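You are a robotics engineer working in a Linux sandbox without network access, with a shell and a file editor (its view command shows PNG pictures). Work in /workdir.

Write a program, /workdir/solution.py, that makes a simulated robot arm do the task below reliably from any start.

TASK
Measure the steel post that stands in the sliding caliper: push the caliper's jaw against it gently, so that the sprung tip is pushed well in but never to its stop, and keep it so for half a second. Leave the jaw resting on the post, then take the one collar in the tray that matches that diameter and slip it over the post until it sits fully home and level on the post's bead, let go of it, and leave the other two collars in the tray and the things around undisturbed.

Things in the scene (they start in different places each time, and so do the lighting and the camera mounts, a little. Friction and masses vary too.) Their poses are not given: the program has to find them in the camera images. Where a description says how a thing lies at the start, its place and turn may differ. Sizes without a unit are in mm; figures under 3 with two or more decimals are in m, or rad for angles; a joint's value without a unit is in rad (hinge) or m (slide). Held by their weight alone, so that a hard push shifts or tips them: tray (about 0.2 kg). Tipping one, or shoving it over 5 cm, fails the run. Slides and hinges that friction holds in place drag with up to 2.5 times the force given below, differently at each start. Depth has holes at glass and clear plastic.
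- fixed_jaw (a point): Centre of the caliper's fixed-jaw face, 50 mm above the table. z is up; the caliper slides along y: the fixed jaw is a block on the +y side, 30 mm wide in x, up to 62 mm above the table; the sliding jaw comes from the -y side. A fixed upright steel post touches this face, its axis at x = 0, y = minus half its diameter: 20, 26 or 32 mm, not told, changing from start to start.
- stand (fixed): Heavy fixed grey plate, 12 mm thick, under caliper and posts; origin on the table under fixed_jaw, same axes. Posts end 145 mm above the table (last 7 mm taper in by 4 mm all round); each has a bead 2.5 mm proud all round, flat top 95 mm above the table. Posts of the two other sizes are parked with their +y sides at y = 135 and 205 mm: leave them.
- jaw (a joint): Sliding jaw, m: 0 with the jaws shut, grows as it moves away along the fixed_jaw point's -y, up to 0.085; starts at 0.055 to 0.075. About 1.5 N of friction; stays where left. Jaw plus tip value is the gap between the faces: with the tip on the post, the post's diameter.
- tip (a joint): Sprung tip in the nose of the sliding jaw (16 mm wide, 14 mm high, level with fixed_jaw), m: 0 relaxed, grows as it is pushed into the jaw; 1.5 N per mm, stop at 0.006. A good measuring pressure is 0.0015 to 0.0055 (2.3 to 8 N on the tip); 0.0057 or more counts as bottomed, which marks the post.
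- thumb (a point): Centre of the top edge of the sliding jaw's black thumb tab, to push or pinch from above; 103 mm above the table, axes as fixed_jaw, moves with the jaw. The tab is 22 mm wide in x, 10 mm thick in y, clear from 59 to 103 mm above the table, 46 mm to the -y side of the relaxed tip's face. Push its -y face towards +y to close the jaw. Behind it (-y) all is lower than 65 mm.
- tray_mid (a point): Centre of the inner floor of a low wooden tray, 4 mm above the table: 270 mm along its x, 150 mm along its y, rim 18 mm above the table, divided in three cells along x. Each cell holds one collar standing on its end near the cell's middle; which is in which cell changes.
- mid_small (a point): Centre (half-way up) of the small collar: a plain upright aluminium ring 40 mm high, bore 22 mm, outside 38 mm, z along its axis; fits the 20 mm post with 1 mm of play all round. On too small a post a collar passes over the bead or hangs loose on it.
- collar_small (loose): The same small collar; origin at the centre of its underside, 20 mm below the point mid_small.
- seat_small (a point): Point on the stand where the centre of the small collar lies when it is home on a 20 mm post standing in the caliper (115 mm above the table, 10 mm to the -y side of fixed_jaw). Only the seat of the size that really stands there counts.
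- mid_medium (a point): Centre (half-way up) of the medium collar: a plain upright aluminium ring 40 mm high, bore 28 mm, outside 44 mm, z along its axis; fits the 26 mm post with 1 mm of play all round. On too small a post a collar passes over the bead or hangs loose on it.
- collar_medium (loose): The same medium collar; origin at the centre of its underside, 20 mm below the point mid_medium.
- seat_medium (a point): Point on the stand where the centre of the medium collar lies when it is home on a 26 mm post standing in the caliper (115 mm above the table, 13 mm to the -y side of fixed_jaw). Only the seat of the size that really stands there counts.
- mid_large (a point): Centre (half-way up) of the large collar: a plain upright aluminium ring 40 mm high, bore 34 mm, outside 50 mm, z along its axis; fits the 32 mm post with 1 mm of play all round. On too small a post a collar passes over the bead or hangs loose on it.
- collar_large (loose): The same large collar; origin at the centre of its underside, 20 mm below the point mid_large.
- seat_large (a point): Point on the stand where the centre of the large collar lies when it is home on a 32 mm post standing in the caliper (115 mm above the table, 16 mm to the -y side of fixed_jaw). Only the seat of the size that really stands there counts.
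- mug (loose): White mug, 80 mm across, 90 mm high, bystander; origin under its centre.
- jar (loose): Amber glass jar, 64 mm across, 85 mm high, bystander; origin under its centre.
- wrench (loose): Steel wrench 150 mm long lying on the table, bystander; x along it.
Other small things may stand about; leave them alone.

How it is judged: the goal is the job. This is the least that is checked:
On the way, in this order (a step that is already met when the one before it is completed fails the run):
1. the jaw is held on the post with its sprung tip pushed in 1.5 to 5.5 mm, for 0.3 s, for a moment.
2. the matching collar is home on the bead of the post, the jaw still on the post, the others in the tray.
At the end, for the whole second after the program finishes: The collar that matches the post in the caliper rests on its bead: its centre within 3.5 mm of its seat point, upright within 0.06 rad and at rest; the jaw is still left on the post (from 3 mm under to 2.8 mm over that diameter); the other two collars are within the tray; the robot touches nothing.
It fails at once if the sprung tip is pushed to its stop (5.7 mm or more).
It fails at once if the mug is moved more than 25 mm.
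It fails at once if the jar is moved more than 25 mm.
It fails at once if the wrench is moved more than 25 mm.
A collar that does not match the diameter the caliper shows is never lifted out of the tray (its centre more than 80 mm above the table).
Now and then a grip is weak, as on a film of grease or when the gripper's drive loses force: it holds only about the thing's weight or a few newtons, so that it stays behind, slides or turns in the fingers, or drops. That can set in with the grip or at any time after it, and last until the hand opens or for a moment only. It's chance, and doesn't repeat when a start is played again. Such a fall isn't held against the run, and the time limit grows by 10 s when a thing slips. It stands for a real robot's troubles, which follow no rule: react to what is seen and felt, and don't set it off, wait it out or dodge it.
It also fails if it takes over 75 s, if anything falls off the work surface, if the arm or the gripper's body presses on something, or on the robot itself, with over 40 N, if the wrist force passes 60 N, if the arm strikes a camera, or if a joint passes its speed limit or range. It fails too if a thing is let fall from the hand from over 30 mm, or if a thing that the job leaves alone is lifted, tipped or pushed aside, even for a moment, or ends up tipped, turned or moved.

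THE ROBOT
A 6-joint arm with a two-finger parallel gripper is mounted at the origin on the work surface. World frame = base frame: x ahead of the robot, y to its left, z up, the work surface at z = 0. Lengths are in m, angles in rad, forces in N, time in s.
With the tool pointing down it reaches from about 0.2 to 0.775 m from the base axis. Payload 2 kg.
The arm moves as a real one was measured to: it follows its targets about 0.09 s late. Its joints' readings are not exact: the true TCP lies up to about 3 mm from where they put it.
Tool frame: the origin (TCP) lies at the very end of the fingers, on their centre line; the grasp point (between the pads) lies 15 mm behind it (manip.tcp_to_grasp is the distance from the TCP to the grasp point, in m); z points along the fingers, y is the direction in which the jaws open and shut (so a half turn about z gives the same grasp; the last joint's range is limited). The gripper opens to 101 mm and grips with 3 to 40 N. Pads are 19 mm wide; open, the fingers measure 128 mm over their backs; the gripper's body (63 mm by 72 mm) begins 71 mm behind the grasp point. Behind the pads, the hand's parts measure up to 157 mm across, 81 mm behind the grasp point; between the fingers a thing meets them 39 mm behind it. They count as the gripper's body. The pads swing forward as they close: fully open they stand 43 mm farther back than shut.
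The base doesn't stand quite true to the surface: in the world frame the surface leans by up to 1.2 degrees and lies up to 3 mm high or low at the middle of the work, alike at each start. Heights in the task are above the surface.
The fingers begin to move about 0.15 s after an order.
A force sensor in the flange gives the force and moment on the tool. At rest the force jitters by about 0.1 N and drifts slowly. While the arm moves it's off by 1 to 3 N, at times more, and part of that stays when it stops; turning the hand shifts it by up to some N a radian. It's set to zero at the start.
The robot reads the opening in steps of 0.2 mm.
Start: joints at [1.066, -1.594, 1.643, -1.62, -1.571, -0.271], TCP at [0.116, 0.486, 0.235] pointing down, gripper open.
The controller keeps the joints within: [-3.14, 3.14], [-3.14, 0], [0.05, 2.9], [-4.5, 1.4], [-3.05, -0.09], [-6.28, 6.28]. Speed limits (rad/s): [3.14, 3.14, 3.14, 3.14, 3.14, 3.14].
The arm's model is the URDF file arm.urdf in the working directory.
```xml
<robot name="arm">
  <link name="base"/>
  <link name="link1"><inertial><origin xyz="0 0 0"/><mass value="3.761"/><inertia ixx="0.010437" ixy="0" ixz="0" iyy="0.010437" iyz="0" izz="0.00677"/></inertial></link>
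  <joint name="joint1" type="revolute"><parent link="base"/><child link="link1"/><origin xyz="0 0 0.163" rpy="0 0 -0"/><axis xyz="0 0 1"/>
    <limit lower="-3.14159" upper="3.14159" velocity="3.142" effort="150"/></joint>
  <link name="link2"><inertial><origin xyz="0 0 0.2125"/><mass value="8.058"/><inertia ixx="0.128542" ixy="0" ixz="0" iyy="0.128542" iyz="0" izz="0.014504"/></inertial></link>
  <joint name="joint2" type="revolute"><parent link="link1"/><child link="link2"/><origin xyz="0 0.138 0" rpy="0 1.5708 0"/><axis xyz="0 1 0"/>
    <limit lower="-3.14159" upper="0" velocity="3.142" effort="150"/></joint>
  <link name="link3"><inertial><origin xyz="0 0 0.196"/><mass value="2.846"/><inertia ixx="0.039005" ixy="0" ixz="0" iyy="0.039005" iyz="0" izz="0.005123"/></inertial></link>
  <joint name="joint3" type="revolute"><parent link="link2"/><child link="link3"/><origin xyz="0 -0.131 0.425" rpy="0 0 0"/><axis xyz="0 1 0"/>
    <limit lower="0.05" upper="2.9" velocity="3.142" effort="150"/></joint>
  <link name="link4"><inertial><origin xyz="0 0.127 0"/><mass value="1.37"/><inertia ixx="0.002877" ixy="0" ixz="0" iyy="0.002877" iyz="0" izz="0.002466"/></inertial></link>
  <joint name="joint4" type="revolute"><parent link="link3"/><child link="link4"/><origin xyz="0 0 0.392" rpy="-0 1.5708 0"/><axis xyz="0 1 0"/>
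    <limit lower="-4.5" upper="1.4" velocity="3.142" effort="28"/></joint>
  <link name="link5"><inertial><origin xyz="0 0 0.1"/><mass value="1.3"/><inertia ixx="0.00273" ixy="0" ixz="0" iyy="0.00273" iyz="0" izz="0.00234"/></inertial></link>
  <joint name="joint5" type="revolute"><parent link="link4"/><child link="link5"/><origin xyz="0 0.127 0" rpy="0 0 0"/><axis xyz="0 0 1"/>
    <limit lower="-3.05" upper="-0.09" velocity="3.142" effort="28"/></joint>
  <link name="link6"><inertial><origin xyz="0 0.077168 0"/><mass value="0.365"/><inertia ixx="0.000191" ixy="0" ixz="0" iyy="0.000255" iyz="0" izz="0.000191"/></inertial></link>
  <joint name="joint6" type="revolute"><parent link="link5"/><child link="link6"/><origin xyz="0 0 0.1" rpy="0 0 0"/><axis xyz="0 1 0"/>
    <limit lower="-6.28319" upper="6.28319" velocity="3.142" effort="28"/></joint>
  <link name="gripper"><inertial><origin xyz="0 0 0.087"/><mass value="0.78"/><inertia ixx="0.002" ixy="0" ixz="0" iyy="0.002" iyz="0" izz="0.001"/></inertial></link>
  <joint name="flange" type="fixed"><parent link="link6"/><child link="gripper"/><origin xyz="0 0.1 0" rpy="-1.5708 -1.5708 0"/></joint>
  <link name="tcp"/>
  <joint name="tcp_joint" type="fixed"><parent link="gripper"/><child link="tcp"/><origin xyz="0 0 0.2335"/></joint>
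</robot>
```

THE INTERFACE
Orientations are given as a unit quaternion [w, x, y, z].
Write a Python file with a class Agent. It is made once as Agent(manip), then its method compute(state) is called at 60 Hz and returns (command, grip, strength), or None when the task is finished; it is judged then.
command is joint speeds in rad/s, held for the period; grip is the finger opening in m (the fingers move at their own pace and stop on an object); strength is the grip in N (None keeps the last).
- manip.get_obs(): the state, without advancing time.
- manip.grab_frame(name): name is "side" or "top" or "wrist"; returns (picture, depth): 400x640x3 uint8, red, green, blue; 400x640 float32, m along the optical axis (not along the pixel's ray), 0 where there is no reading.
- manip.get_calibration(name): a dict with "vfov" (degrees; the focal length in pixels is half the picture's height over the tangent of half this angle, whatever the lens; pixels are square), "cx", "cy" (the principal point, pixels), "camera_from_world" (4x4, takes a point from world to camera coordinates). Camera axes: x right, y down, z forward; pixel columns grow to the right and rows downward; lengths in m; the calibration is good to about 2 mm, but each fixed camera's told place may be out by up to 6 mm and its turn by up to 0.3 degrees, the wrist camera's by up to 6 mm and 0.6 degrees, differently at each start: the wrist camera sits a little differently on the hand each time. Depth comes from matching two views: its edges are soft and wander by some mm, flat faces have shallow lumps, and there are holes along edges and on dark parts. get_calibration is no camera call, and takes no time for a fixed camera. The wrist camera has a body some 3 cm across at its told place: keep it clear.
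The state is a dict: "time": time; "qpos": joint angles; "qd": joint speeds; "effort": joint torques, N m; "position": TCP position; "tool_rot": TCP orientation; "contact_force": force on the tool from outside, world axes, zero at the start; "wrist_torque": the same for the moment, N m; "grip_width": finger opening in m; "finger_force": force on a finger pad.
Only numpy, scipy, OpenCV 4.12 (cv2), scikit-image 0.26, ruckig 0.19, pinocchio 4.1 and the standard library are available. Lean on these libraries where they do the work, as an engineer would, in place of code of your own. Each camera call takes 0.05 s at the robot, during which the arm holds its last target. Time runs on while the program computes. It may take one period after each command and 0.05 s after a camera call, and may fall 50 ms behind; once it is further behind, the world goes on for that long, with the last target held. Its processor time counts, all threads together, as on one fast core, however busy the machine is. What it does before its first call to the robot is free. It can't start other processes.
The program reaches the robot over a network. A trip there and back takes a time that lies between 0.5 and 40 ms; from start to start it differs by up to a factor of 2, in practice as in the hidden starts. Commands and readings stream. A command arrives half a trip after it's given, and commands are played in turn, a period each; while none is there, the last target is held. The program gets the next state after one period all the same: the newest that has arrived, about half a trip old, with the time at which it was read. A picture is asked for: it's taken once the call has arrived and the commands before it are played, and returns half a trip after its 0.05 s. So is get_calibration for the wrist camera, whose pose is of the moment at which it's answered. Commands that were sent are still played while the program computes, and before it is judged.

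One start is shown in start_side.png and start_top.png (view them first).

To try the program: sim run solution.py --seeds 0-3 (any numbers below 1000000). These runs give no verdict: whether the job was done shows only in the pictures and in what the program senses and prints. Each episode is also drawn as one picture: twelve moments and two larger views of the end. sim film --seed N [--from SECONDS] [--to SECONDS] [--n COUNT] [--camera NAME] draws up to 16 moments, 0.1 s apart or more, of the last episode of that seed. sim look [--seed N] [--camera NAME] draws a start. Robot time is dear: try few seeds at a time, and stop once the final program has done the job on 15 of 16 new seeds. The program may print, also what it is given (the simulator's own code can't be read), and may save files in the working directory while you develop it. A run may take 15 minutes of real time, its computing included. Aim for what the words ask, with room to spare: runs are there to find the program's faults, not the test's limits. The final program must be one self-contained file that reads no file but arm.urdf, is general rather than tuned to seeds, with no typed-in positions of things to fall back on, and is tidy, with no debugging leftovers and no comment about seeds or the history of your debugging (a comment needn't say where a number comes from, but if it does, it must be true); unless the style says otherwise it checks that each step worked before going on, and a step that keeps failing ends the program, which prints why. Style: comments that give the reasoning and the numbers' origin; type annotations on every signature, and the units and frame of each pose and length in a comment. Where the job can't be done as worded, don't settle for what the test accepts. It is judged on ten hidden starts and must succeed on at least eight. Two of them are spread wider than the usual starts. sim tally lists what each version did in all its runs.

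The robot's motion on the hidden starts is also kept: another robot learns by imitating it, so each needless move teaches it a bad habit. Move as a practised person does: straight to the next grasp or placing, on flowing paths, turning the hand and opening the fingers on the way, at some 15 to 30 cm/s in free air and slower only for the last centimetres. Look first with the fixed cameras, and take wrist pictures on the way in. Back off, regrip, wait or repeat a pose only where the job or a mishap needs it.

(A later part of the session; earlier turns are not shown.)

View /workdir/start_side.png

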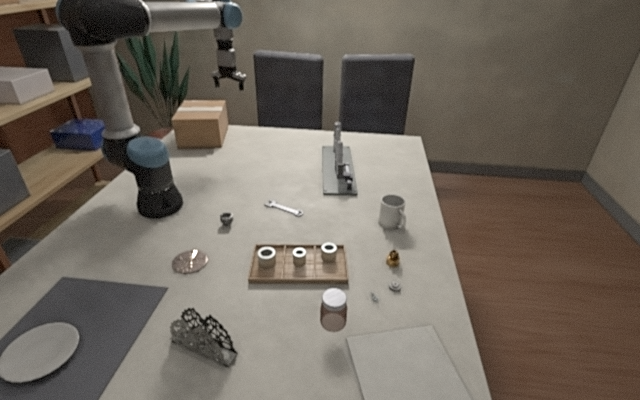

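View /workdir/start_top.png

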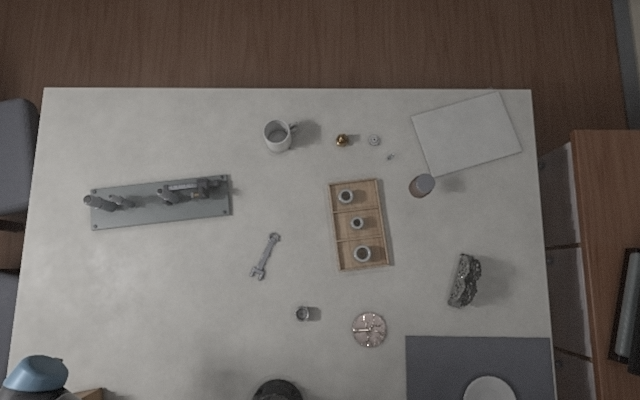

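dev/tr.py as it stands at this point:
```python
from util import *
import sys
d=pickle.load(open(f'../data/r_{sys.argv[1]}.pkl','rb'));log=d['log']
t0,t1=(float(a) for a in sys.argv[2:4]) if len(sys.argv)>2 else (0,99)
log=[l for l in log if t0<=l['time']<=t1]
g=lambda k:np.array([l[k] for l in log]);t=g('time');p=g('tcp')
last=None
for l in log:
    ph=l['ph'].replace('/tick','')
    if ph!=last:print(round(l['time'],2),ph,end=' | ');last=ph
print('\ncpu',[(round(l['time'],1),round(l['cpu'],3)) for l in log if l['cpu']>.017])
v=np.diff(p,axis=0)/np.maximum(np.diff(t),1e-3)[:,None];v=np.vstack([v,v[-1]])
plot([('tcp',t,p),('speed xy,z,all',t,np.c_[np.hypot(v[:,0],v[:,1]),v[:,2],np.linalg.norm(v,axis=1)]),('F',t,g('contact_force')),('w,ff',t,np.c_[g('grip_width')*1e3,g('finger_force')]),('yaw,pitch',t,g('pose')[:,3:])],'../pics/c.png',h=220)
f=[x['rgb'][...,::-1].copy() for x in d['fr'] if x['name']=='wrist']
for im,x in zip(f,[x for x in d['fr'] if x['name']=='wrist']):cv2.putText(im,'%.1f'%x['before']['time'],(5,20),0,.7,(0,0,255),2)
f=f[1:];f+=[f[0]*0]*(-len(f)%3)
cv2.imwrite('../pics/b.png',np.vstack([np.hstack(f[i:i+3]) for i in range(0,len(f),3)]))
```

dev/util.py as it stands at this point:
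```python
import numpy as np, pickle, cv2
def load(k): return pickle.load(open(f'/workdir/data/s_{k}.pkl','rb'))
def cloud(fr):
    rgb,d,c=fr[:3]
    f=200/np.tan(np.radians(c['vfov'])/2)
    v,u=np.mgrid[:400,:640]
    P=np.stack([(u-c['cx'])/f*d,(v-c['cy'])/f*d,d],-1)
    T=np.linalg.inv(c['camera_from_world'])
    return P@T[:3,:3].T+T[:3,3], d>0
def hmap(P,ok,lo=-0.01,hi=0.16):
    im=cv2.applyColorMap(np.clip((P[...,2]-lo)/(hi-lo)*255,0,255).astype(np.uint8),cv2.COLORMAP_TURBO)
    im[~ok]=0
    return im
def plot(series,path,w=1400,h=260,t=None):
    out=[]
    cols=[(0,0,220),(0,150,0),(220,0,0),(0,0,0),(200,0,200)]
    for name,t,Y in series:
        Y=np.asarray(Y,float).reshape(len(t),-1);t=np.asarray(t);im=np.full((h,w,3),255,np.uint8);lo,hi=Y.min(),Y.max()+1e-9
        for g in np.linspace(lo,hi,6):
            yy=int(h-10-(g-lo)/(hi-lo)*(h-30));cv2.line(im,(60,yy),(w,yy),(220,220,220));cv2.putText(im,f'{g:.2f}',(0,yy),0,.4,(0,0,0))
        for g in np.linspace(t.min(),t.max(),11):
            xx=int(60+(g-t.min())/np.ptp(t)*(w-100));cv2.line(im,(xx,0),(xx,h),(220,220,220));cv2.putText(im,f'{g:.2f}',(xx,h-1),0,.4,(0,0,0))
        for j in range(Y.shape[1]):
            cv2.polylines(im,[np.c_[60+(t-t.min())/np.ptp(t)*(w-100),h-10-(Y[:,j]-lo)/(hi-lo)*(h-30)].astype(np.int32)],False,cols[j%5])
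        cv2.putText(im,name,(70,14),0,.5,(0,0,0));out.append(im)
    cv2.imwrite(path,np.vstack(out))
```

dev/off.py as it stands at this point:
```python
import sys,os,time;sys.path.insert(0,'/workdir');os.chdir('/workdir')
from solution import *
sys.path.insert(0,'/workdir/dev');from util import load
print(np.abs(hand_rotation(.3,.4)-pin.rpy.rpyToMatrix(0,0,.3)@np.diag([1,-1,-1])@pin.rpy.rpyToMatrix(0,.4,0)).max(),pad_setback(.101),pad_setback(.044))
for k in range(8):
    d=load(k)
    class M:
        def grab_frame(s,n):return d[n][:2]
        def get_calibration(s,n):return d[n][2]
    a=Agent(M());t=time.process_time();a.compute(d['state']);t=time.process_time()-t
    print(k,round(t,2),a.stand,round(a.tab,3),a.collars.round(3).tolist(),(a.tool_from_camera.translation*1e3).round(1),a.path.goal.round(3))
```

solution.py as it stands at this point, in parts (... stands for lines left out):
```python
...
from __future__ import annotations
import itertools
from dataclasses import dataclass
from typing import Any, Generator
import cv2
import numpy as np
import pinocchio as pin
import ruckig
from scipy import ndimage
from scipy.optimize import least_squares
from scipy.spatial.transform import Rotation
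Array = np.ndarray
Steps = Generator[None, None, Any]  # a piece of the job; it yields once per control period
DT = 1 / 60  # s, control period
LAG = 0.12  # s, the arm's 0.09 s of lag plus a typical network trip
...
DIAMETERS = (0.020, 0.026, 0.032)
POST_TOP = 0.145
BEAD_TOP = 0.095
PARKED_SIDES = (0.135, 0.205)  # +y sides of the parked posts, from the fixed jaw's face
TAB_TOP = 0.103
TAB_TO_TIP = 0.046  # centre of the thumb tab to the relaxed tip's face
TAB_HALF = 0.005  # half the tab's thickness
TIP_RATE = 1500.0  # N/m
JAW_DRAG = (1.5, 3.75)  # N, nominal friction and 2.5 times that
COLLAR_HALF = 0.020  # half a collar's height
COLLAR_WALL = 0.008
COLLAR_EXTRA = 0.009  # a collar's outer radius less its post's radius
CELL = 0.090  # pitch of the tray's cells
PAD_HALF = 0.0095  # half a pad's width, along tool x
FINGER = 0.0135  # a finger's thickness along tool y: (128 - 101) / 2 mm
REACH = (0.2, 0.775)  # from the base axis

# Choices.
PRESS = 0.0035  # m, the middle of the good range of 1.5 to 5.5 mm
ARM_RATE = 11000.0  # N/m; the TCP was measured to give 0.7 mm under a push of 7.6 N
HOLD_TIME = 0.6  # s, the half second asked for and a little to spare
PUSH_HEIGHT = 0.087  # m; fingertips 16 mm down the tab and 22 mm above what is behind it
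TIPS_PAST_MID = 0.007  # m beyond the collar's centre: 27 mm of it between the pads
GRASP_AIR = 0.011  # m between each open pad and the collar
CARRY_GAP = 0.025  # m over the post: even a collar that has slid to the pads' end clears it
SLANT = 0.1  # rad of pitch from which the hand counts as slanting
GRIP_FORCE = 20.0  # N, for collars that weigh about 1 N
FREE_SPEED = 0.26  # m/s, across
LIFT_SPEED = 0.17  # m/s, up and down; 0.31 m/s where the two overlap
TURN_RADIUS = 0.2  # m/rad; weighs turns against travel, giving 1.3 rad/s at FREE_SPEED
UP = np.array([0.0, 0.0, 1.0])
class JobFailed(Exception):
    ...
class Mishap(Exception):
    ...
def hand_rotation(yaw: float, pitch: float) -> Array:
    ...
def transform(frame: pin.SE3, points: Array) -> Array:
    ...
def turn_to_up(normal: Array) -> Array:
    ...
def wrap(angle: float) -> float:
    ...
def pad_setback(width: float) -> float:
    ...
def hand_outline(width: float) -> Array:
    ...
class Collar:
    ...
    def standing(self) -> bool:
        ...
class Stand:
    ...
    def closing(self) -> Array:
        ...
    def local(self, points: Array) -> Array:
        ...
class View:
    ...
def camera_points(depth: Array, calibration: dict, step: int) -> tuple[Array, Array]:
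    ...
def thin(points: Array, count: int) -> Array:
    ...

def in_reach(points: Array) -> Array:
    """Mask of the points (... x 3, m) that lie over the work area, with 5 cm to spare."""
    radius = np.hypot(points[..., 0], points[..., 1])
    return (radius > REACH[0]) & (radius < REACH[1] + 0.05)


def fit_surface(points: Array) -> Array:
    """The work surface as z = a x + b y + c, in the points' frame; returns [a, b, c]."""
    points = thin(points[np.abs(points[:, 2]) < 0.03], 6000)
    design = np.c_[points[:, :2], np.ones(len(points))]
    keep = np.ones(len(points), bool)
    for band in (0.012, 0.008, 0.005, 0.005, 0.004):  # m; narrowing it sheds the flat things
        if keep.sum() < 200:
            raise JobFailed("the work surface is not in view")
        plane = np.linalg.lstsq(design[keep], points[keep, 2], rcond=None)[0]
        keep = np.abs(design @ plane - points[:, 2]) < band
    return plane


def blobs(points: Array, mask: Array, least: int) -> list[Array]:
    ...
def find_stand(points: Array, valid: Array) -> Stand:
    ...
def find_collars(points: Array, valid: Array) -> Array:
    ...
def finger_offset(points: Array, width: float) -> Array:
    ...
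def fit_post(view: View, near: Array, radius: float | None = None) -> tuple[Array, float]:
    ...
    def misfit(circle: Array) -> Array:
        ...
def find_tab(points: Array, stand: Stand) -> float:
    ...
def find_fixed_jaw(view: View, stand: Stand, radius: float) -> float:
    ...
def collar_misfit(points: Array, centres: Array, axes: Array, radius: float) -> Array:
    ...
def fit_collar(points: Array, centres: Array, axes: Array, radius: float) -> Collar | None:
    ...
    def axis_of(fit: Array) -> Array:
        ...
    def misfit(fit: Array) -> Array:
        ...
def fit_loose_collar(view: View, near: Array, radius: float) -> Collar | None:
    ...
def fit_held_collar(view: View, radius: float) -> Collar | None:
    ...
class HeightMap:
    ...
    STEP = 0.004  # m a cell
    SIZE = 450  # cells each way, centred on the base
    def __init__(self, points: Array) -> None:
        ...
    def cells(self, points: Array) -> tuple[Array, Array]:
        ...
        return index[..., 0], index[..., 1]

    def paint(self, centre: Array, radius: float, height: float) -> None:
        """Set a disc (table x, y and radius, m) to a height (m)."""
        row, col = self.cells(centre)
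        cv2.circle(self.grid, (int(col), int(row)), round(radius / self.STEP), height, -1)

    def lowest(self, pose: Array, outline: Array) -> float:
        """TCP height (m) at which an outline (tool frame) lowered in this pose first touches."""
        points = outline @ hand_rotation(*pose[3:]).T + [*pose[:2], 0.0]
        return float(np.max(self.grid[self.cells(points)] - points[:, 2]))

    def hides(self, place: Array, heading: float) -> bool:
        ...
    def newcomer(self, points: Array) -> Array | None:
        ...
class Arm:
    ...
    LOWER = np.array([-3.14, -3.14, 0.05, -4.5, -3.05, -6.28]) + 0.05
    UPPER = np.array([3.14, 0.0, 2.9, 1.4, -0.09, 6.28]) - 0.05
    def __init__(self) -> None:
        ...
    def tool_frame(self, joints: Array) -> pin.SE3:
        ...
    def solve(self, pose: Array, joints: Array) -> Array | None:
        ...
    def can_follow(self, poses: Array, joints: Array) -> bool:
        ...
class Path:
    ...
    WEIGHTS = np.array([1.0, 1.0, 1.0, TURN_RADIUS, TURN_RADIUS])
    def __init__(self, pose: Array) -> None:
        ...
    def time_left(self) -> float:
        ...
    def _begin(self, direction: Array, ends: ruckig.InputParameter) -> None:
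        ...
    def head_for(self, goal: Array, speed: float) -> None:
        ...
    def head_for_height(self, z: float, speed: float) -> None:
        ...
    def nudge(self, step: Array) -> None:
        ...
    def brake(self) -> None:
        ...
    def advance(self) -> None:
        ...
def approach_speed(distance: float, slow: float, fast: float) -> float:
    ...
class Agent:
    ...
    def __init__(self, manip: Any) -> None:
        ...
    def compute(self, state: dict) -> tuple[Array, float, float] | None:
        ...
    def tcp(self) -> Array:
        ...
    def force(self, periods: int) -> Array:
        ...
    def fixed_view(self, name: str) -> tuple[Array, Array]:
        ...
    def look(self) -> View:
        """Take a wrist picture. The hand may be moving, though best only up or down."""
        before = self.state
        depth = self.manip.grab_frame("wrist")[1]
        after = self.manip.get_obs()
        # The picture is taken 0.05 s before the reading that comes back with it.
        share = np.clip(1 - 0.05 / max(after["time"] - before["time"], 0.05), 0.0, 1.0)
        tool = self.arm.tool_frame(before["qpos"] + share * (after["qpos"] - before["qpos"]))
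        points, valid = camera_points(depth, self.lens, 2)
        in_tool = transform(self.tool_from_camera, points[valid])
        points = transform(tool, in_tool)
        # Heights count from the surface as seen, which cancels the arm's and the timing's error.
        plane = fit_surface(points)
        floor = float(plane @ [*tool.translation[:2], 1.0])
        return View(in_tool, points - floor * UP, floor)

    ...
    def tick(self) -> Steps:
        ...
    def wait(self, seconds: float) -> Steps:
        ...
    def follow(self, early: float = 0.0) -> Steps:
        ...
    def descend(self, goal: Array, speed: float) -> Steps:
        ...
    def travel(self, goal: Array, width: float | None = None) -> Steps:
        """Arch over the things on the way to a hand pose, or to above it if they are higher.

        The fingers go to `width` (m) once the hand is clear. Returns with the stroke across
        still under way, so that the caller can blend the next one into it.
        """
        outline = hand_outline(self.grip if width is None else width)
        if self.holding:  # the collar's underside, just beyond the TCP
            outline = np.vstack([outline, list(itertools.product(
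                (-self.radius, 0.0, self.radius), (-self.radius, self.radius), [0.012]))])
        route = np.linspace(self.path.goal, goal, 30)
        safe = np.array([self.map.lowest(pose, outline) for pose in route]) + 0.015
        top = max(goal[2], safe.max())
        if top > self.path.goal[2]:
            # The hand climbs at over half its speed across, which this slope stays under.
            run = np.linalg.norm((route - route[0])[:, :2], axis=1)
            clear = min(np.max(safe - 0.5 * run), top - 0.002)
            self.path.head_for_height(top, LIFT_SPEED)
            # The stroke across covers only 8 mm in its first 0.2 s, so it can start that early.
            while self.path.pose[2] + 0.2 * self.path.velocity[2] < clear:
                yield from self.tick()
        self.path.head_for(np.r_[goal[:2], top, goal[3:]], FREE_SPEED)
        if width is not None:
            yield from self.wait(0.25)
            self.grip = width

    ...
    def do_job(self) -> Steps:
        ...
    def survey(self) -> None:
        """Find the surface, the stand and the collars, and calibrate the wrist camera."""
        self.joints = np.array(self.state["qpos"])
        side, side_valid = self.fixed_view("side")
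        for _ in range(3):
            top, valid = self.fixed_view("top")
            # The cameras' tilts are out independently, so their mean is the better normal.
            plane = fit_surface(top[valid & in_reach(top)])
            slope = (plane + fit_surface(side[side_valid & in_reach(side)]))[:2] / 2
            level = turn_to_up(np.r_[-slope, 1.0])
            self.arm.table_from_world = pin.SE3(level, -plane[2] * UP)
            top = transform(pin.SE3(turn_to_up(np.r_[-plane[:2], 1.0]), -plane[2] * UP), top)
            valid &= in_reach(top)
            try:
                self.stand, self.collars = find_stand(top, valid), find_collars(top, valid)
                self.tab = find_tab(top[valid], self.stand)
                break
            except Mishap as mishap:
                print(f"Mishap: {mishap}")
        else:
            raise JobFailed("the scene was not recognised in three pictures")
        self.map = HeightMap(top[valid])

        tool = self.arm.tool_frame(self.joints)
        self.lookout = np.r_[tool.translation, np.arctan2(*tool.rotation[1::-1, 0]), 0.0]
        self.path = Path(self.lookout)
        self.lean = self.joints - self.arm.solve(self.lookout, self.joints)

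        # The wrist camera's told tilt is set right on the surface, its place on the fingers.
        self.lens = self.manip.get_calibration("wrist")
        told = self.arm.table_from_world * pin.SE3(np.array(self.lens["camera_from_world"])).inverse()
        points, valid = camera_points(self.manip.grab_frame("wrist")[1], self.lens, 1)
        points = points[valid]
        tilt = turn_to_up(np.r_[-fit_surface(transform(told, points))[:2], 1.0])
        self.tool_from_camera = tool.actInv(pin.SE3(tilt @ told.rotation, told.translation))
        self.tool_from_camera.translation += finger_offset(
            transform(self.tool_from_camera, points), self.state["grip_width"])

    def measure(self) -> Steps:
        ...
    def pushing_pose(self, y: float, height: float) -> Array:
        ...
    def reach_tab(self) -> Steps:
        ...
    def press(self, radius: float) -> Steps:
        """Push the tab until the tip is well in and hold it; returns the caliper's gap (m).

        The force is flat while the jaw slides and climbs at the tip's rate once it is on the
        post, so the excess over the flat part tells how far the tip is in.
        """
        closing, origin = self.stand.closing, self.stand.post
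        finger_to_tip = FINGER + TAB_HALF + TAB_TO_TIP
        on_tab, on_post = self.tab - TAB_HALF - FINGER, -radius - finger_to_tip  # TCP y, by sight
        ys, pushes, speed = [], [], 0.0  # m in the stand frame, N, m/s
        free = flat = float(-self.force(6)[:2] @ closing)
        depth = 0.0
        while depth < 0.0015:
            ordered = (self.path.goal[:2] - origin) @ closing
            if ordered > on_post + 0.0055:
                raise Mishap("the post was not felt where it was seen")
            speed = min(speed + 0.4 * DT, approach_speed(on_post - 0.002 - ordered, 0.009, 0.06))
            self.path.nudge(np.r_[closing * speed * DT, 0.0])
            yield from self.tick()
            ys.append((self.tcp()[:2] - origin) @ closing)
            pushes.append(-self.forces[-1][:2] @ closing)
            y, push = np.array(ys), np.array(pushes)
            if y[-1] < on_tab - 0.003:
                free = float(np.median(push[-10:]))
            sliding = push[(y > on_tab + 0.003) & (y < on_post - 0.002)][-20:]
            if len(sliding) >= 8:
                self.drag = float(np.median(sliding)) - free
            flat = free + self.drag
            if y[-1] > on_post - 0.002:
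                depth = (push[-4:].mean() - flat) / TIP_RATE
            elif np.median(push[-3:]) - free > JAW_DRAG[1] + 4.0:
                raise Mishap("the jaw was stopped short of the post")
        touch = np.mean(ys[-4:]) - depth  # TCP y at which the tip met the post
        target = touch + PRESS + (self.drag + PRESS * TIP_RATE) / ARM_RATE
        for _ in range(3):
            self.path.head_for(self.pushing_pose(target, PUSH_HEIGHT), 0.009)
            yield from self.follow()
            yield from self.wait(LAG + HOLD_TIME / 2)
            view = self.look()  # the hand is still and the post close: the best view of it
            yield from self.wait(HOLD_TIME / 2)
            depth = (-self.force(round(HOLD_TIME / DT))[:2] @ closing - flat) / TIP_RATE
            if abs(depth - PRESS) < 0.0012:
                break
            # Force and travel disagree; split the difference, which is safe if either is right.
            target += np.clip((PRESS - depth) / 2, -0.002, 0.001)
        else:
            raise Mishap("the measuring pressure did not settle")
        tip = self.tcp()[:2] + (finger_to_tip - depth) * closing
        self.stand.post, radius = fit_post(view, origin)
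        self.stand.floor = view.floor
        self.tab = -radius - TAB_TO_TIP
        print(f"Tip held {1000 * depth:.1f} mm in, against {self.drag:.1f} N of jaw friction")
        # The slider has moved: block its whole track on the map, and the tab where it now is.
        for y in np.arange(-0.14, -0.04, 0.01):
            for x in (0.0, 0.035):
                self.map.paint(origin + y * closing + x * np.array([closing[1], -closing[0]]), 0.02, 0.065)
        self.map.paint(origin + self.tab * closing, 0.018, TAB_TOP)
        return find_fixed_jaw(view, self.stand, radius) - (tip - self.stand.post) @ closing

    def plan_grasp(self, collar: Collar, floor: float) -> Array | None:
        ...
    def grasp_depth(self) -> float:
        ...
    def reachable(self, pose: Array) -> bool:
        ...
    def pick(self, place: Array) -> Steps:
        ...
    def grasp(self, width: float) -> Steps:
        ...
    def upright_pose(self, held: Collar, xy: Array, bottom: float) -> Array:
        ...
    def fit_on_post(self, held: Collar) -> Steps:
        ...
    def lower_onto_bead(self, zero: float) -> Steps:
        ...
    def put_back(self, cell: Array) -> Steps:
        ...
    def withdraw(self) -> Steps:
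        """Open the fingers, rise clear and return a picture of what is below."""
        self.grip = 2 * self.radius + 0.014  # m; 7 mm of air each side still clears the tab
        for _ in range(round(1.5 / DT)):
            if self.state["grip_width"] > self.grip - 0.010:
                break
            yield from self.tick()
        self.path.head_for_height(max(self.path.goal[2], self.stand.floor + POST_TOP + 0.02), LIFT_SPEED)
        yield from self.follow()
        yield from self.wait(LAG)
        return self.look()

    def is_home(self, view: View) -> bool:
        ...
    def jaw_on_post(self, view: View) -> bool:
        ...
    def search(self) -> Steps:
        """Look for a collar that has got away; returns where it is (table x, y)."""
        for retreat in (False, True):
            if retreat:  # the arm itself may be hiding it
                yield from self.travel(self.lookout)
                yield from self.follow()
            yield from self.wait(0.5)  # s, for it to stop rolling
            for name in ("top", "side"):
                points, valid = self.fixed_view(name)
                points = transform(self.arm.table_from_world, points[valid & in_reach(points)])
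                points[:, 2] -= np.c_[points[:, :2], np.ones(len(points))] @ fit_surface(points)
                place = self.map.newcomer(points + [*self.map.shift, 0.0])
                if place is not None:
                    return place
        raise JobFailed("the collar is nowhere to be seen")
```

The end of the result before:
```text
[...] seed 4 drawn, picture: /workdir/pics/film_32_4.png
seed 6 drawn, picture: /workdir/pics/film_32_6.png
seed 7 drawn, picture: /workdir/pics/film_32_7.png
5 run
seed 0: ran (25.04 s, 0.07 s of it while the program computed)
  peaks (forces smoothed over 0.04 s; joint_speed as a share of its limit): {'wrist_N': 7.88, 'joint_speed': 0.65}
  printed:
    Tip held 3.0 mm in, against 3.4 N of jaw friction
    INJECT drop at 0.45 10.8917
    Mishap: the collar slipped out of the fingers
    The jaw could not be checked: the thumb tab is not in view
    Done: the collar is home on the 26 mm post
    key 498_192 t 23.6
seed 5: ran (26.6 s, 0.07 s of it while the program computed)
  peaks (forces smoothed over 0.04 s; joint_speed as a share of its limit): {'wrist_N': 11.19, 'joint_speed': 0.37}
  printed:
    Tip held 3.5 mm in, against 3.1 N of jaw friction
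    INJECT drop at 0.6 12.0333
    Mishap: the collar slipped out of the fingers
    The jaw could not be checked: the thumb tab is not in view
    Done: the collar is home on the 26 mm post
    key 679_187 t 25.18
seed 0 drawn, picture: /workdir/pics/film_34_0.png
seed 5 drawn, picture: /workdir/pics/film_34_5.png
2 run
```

```bash
cd /workdir/dev; python3 tr.py 520_119; cp ../pics/b.png ../pics/a.png; python3 tr.py 478_153 9 15;  python3 ev.py 479_157 460_247 520_119 548_250 478_153 498_192 679_187
```

View /workdir/pics/a.png

View /workdir/pics/c.png

```text
0.0 measure/reach_tab/travel/wait | 0.45 measure/reach_tab/follow | 3.03 measure/reach_tab/wait | 3.33 measure/reach_tab/descend | 4.23 measure/press | 5.98 measure/press/follow | 6.17 measure/press/wait | 6.95 measure/follow | 7.37 pick/travel | 7.55 pick/travel/wait | 7.8 pick/follow | 8.65 pick/wait | 8.95 pick/follow | 9.32 pick/descend | 10.23 pick/grasp | 10.63 fit_on_post/travel | 10.83 fit_on_post/follow | 12.52 fit_on_post/lower_onto_bead | 14.8 withdraw | 15.03 withdraw/follow | 15.75 withdraw/wait | 15.87 pick/travel/wait | 16.18 pick/follow | 16.23 pick/wait | 16.53 withdraw/follow | 17.05 withdraw/wait | 
cpu [(0.0, 0.209), (3.3, 0.073), (6.6, 0.024), (8.9, 0.042), (12.5, 0.057), (15.9, 0.07), (16.5, 0.084)]
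9.01 pick/descend | 9.68 pick/grasp | 10.47 pick/grasp/wait | 10.88 pick/grasp | 11.26 fit_on_post/travel | 11.44 fit_on_post/follow | 11.72 follow | 12.16 withdraw | 12.76 withdraw/follow | 13.53 withdraw/wait | 13.64 pick/travel/wait | 13.96 pick/follow | 14.18 pick/wait | 14.47 pick/descend | 
cpu [(13.6, 0.05), (14.5, 0.043)]
479_157 D32 | reach [ 0.3 -0. ] [ 0.3 -0.1] d32.1 fl-0.2 | press [-0.  0.] [-0.3  0.3] d31.3 fl0.0 | fit_o [-2.1 -0.2] [-1.5 -0.3] d33.3 fl0.2 held [0.1 0.2 4. ] [-0.001  0.007] | end [ -0.3  -0.  114.7] [ 0.005 -0.   ] air -3.2 side 1.4 z 4.5
460_247 D32 | reach [ 0.  -0.1] [-0.3  0.3] d31.1 fl-0.4 | press [-0. -0.] [-0.4  0.4] d31.0 fl0.0 | fit_o [-3.6 -0.3] [-2.3 -0.4] d34.3 fl0.1 held [  1.   -0.1 -14.2] [-0.296 -0.002] | fit_o [-3.4 -0.3] [-3.5 -0.5] d31.6 fl0.1 held [  1.1  -0.1 -14.3] [-0.295 -0.001] | end [ -2.3  -0.5 115. ] [ 0.001 -0.006] air -1.8 side 5.2 z 4.4
520_119 D20 | reach [0.1 0.2] [-0.1  0.5] d19.4 fl0.1 | press [ 0. -0.] [-0.2  0.2] d19.5 fl0.0 | fit_o [-1.4 -0.2] [-1.1 -0.2] d20.5 fl0.0 held [  0.2  -0.2 -11.7] [ 0.089 -0.002] | end [  0.2   0.2 112.4] [-0.002 -0.001] air -2.0 | end [4.000e-01 1.000e-01 1.147e+02] [-0.002 -0.002] air -1.4 side 1.2 z 4.1
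548_250 D32 | reach [-2.8 -2.2] [-2.8 -2.1] d31.8 fl-0.9 | press [-2.6 -1.9] [-2.9 -1.6] d31.3 fl0.0 | fit_o [-3.8 -2.8] [-4.3 -2.7] d31.1 fl0.4 held [  0.3   0.3 -14.6] [-0.003 -0.002] | end [ -2.7  -2.1 115. ] [0.013 0.001] air -0.8 side 7.4 z 5.7
478_153 D32 | reach [-0.1 -0.3] [-0.3  0. ] d31.4 fl-0.9 | press [-0.  0.] [-0.3  0.3] d31.3 fl0.0 | end None | fit_o [-0.3 -0.6] [-1.2 -0.4] d30.3 fl0.4 held [  0.5   0.1 -14.6] [-0.005  0.   ] | end [  0.3  -0.2 114.8] [ 0.003 -0.005] air -2.3 side 0.8 z 3.6
498_192 D26 | reach [0.4 0.2] [0.  0.6] d25.1 fl0.0 | press [ 0. -0.] [-0.1  0.1] d25.7 fl0.0 | end None air -3.4 | fit_o [ 1.  -0.7] [ 1.  -0.7] d26.1 fl0.7 held [ -1.5  -0.2 -12.4] [-0.883  0.001] | end [  1.6  -0.9 115.5] [-0.009  0.01 ] side 0.9 z 3.1
679_187 D26 | reach [ 0.7 -0.2] [0.5 0. ] d25.5 fl-0.8 | press [ 0. -0.] [-0.2  0.2] d25.6 fl0.0 | end None air -3.1 | fit_o [-0.1  1.7] [-0.6  2. ] d25.0 fl1.0 held [ -2.8  -0.  -11.3] [-0.73  -0.004] | end [ -0.7   0.6 114.7] [ 0.011 -0.005] side 4.3 z 4.2
```

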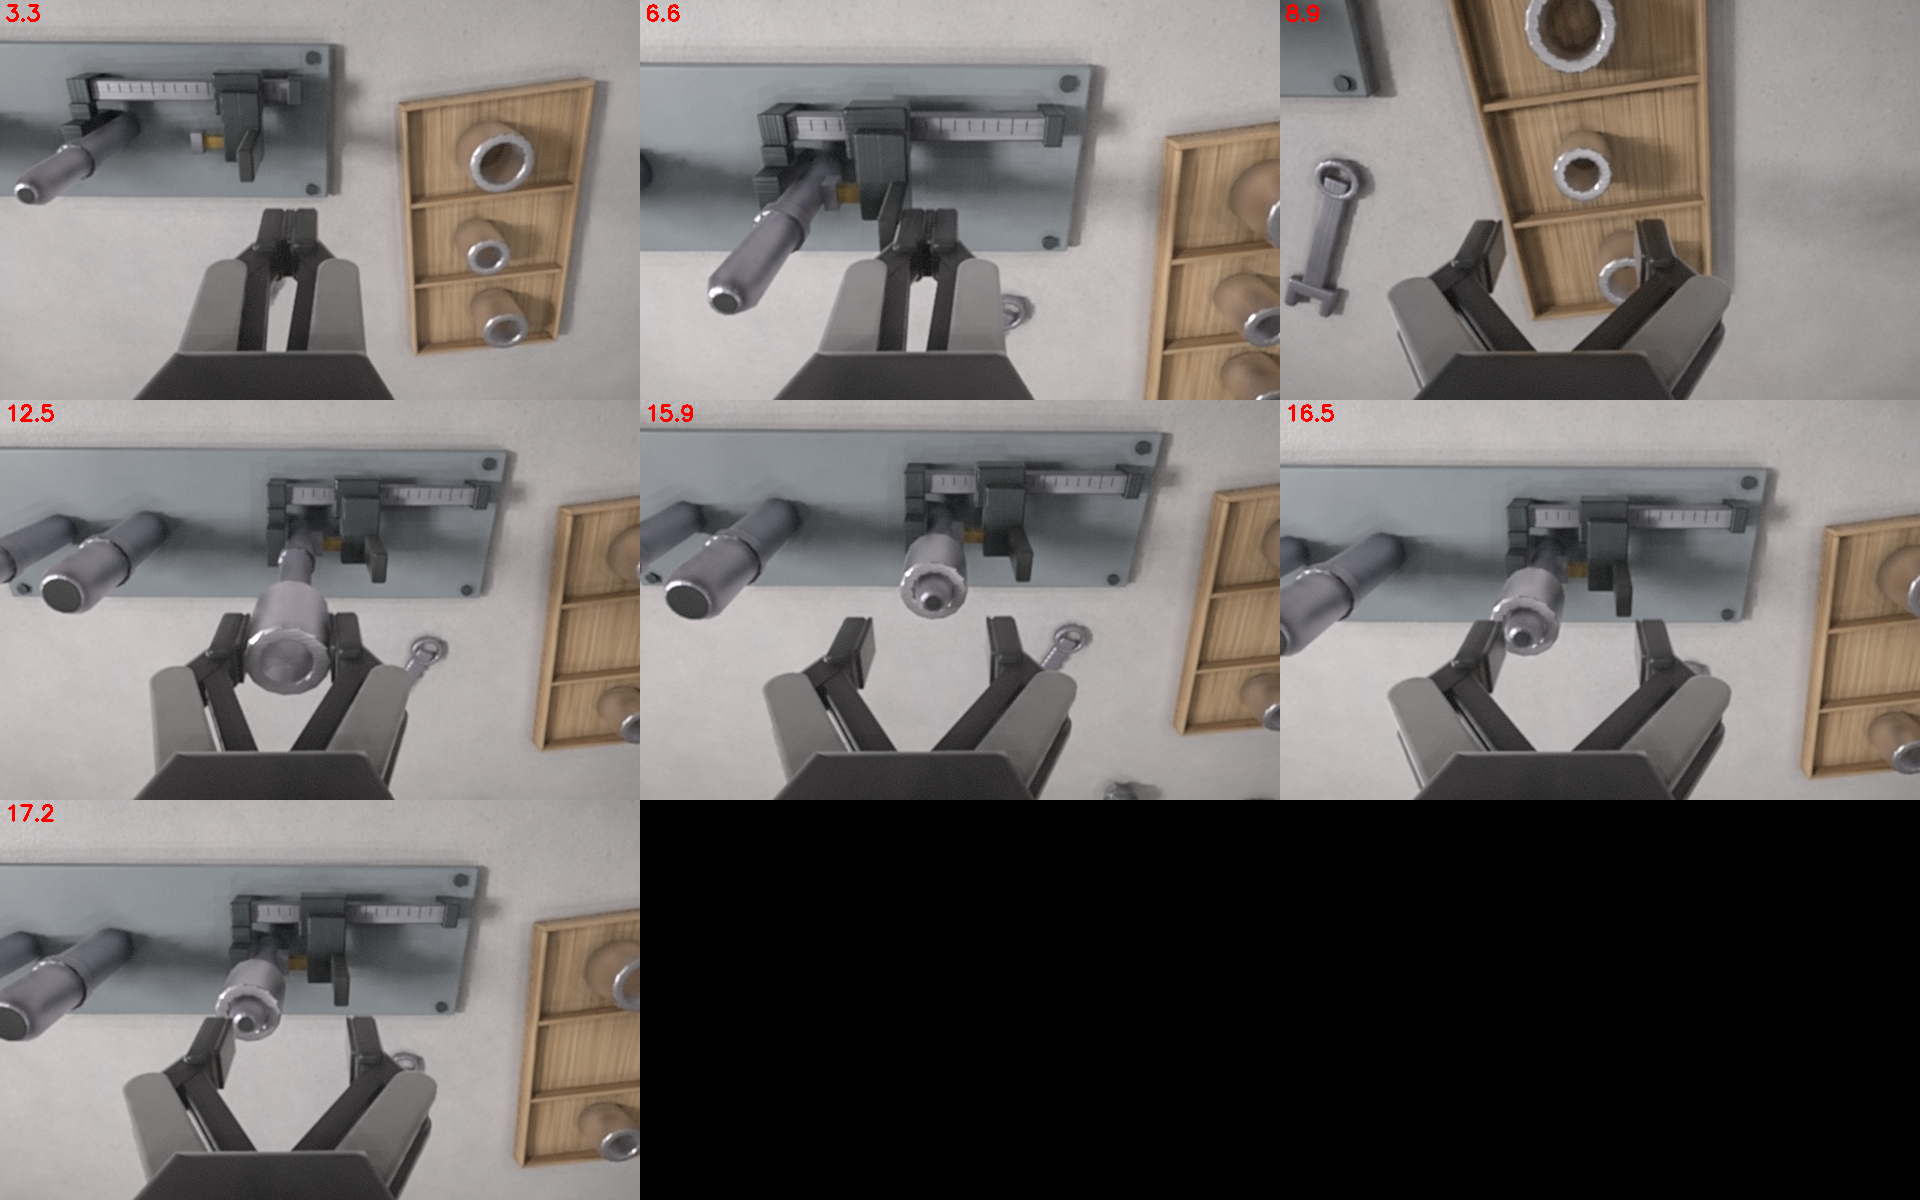

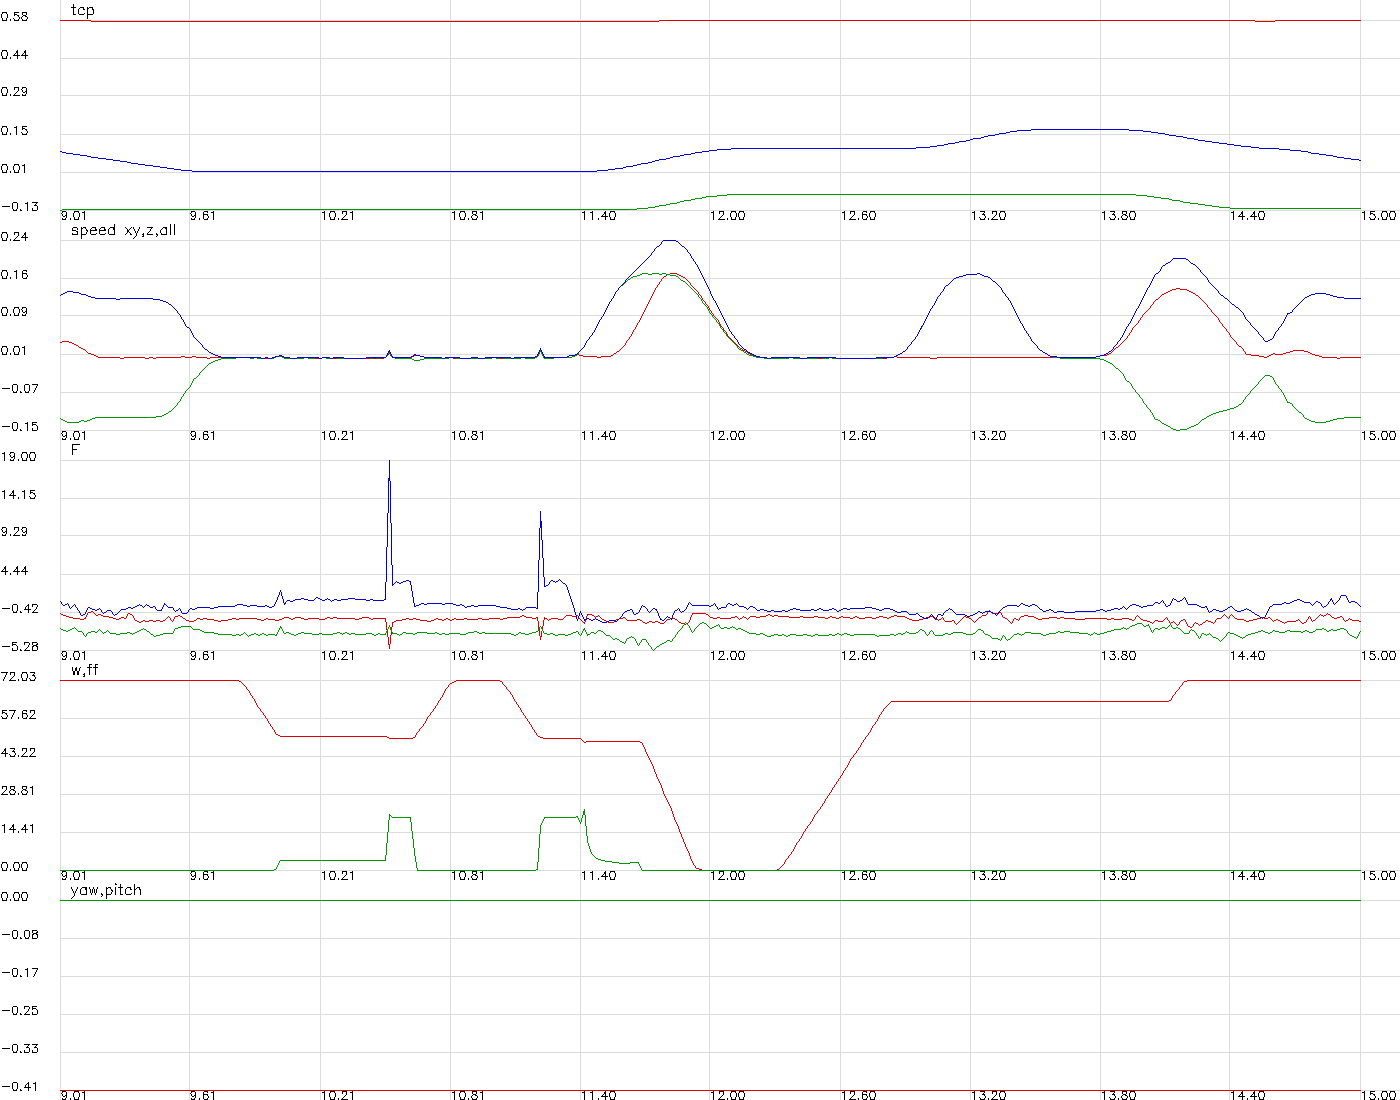

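```bash
cd /workdir/dev; cat > dbg2.py <<'E'
import sys,os;sys.path.insert(0,'/workdir')
from util import *
from solution import *
d=pickle.load(open('../data/r_520_119.pkl','rb'));st=Stand(d['post'],d['yaw'])
for t,it,p,fl,ph in d['views']:
    if ph!='withdraw':continue
    p=p.astype(float);x,y,z=st.local(p).T;r=np.hypot(x,y)
    m=(r>.013)&(r<.018)&(z>.128)&(z<.145);print(t,fl,np.median(z[m]),np.median(z[(r<.005)&(z>.13)&(z<.15)]),fit_surface(p),np.histogram(z[abs(z)<.02],np.arange(-.006,.016,.001))[0])
    ring=(r>.012)&(r<d['radius']+.005)
    c=fit_collar(p[ring&(z>.097)&(z<.145)],np.r_[d['post'],.115][None],UP[None],d['radius']);print(c)
E
python3 dbg2.py
```

```text
15.8667 0.001379269621114499 0.132382333278656 0.1430378407239914 [ 0.01275928  0.0023215  -0.00770304] [   15  1619 10059 13200  2991   573  2331   526   233   261   262   209
   206   346  2227  8622  2333   344   289   242   142]
Collar(centre=array([0.59249233, 0.1971994 , 0.11239732]), axis=array([-2.39823099e-03, -5.58684802e-04,  9.99996968e-01]))
17.1667 -0.0010348385364776298 0.1347670555114746 0.14541666954755783 [ 0.00049706  0.00042736 -0.00038801] [    0     0     1   526  6805 13313  7977   812  2832   865   204   231
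   209   206   223   266   785  6173  4607   476   319]
Collar(centre=array([0.5927049 , 0.19721712, 0.11474351]), axis=array([-0.00232152, -0.00200496,  0.9999953 ]))
```

```bash
cd /workdir; python3 - <<'E'
s=open('solution.py').read()
def rep(a,b):
    global s
    assert s.count(a)==1,a
    s=s.replace(a,b)
a=s.index("def fit_surface");b=s.index("def blobs")
s=s[:a]+'''def fit_surface(points: Array, band: float) -> Array:
    """The work surface as z = a x + b y + c in the points' frame: [a, b, c].

    `band` (m) is how far the camera's noise takes a point off it.
    """
    points = thin(points[np.abs(points[:, 2]) < 0.03], 4000)
    if len(points) < 500:
        raise JobFailed("the work surface is not in view")
    design, z = np.c_[points[:, :2], np.ones(len(points))], points[:, 2]
    above = z
    for round_ in range(9):
        # The plate and the tray can fill much of a picture, but they lie on top: sink to the
        # lowest third first, and only then centre on the noise.
        keep = above < np.percentile(above, 33) if round_ < 6 else np.abs(above) < band
        plane = np.linalg.lstsq(design[keep], z[keep], rcond=None)[0]
        above = z - design @ plane
    return plane


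'''+s[b:]
rep("plane = fit_surface(points)\n","plane = fit_surface(points, WRIST_NOISE)\n")
rep("fit_surface(top[valid & in_reach(top)])","fit_surface(top[valid & in_reach(top)], FIXED_NOISE)")
rep("fit_surface(side[side_valid & in_reach(side)])","fit_surface(side[side_valid & in_reach(side)], FIXED_NOISE)")
rep("fit_surface(transform(told, points))","fit_surface(transform(told, points), WRIST_NOISE)")
rep("""                points[:, 2] -= np.c_[points[:, :2], np.ones(len(points))] @ fit_surface(points)
""","""                plane = fit_surface(points, FIXED_NOISE)
                points[:, 2] -= points[:, :2] @ plane[:2] + plane[2]
""")
rep("# Choices.\n","""# Measured on this robot.
WRIST_NOISE = 0.002  # m, about three times the scatter of the wrist camera's points on the table
FIXED_NOISE = 0.005  # m, about twice that of the fixed cameras' points
ARM_RATE = 11000.0  # N/m; the TCP gave 0.7 mm under a push of 7.6 N

# Choices.
""")
rep("ARM_RATE = 11000.0  # N/m; the TCP was measured to give 0.7 mm under a push of 7.6 N\n","")
a=s.index("        # The slider has moved");b=s.index("        return find_fixed_jaw")
s=s[:a]+"        self.map.add_caliper(self.stand, self.tab)\n"+s[b:]
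rep("""    def lowest(self""","""    def add_caliper(self, stand: Stand, tab: float) -> None:
        \"\"\"Redraw the caliper with its tab at stand-frame y = `tab` (m).\"\"\"
        axes = np.array([[np.cos(stand.yaw), np.sin(stand.yaw)], stand.closing])
        # The slider's whole track, from the jaws over to the rail, is lower than 65 mm.
        for spot in itertools.product((0.0, 0.035), np.arange(-0.14, 0.0, 0.01)):
            self.paint(stand.post + spot @ axes, 0.02, 0.065)
        self.paint(stand.post + tab * stand.closing, 0.018, TAB_TOP)
        self.paint(stand.post, DIAMETERS[-1] / 2 + 0.008, POST_TOP)

    def lowest(self""")
rep("""            clear = min(np.max(safe - 0.5 * run), top - 0.002)
""","""            clear = np.max(safe - 0.5 * run)
            if self.holding:  # straight up out of its cell first
                clear = max(clear, 0.07)
            clear = min(clear, top - 0.002)
""")
rep("""        for _ in range(round(1.5 / DT)):
            if self.state["grip_width"] > self.grip - 0.010:
                break
            yield from self.tick()
""","""        if self.state["finger_force"] > 1.0:  # N; empty fingers can open on the way
            for _ in range(round(1.0 / DT)):
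                yield from self.tick()
                if self.state["grip_width"] > self.grip - 0.010:
                    break
            else:
                raise JobFailed("the fingers do not open")
""")
open('solution.py','w').write(s)
E
cat > dev/fl.py <<'E'
import sys,os,glob;sys.path.insert(0,'/workdir')
from util import *
from solution import *
for f in sorted(glob.glob('/workdir/data/r_*')):
    d=pickle.load(open(f,'rb'));o=f[-11:-4]+' floor %.1f'%(d['floor']*1e3)
    for t,it,p,fl,ph in d['views']:
        p=p.astype(float);pl=fit_surface(p,.002);q=p[abs(p[:,2])<.03][:,:2].mean(0)
        o+=f" | {ph[:4]} {1e3*(pl@[*q,1]):.1f} {np.degrees(np.hypot(*pl[:2])):.2f}"
    print(o)
E
python3 dev/fl.py; python3 dev/off.py | cut -c1-400 | sed 's/Stand(post=array//; s/np.float64//'
```

```text
363_281 floor -0.2 | reac -0.4 0.22 | pres -0.2 0.24 | pick -1.1 0.25 | with -0.3 0.21 | pick -0.3 0.22 | with -0.3 0.21 | pick 0.2 0.36
460_247 floor -5.8 | reac -0.0 0.19 | pres -0.2 0.21 | pick -0.6 0.07 | fit_ -0.1 0.23 | fit_ -0.2 0.45 | with -0.2 0.40
478_153 floor 6.2 | reac 0.2 0.33 | pres -0.0 0.33 | pick -0.6 0.22 | with -0.6 0.23 | pick -0.7 0.20 | fit_ 0.3 0.34 | with 0.2 0.35
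479_157 floor -3.4 | reac -0.3 0.20 | pres 0.0 0.19 | pick -1.0 0.19 | fit_ 0.2 0.22 | with 0.2 0.22
482_180 floor 4.3 | reac -0.5 0.31 | pres -0.2 0.33 | pick -0.7 0.24 | fit_ -0.1 0.33 | with -0.0 0.33
498_192 floor 1.0 | reac -0.7 0.27 | pres -0.2 0.29 | pick -0.8 0.30 | with -0.3 0.26 | pick -0.2 0.41 | fit_ -2.4 0.64 | with -1.8 0.63
520_119 floor -1.0 | reac -0.8 0.21 | pres -0.4 0.23 | pick -1.4 0.21 | fit_ -0.5 0.21 | with -2.8 0.17 | pick -0.4 0.21 | with -0.5 0.22
548_250 floor -0.6 | reac 0.2 0.32 | pres -0.0 0.33 | pick -0.5 0.22 | fit_ 0.2 0.35 | with 0.2 0.35
655_080 floor 1.0 | reac -0.6 0.14 | pres -0.1 0.14 | pick -0.7 0.18 | fit_ -0.2 0.12 | with -0.2 0.11
679_187 floor -0.8 | reac 0.0 0.15 | pres -0.1 0.16 | pick -1.2 0.06 | with -0.5 0.17 | pick -0.2 0.12 | fit_ 0.0 0.44 | with 0.1 0.48
2.220446049250313e-16 0.043019441901243176 0.006019613033082939
0 0.24 ([0.48363153, 0.22919922]), yaw=(0.00883246015101579), floor=0.0) -0.09 [[0.499, -0.193], [0.578, -0.143], [0.413, -0.197]] [ 100.7    9.8 -171.1] [0.485 0.111 0.175 0.009 0.   ]
1 0.42 ([0.49809821, 0.12388729]), yaw=(0.23469998170665216), floor=0.0) -0.091 [[0.364, -0.284], [0.535, -0.288], [0.441, -0.257]] [  99.4   16.3 -171.6] [0.526 0.007 0.175 0.235 0.   ]
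2 0.48 ([0.48932339, 0.21483102]), yaw=(0.10741835900306701), floor=0.0) -0.093 [[0.48, -0.158], [0.652, -0.126], [0.563, -0.144]] [ 102.    11.6 -172.1] [0.502 0.094 0.175 0.107 0.   ]
3 0.38 ([0.51293072, 0.17851554]), yaw=(0.5247991504600702), floor=0.0) -0.093 [[0.461, -0.248], [0.555, -0.249], [0.638, -0.23]] [  97.3   11.5 -169.6] [0.574 0.074 0.175 0.525 0.   ]
4 0.39 ([0.5864762, 0.1908703]), yaw=(0.11557717989924464), floor=0.0) -0.108 [[0.521, -0.119], [0.44, -0.162], [0.606, -0.103]] [  97.2   12.  -177.2] [0.602 0.056 0.175 0.116 0.   ]
5 0.41 ([0.64522552, 0.21257299]), yaw=(0.037388166078277295), floor=0.0) -0.086 [[0.548, -0.25], [0.464, -0.219], [0.641, -0.231]] [  97.2    9.9 -168.5] [0.65  0.098 0.175 0.037 0.   ]
6 0.42 ([0.5015389 , 0.25243972]), yaw=(-0.34896359905669894), floor=0.0) -0.095 [[0.679, -0.187], [0.585, -0.206], [0.496, -0.182]] [  93.7   11.  -175.3] [ 0.459  0.137  0.175 -0.349  0.   ]
7 0.43 ([0.5772649 , 0.27096582]), yaw=(-0.41395239912382453), floor=0.0) -0.097 [[0.478, -0.155], [0.394, -0.153], [0.574, -0.129]] [  97.2   14.  -170.7] [ 0.527  0.156  0.175 -0.414  0.   ]
```

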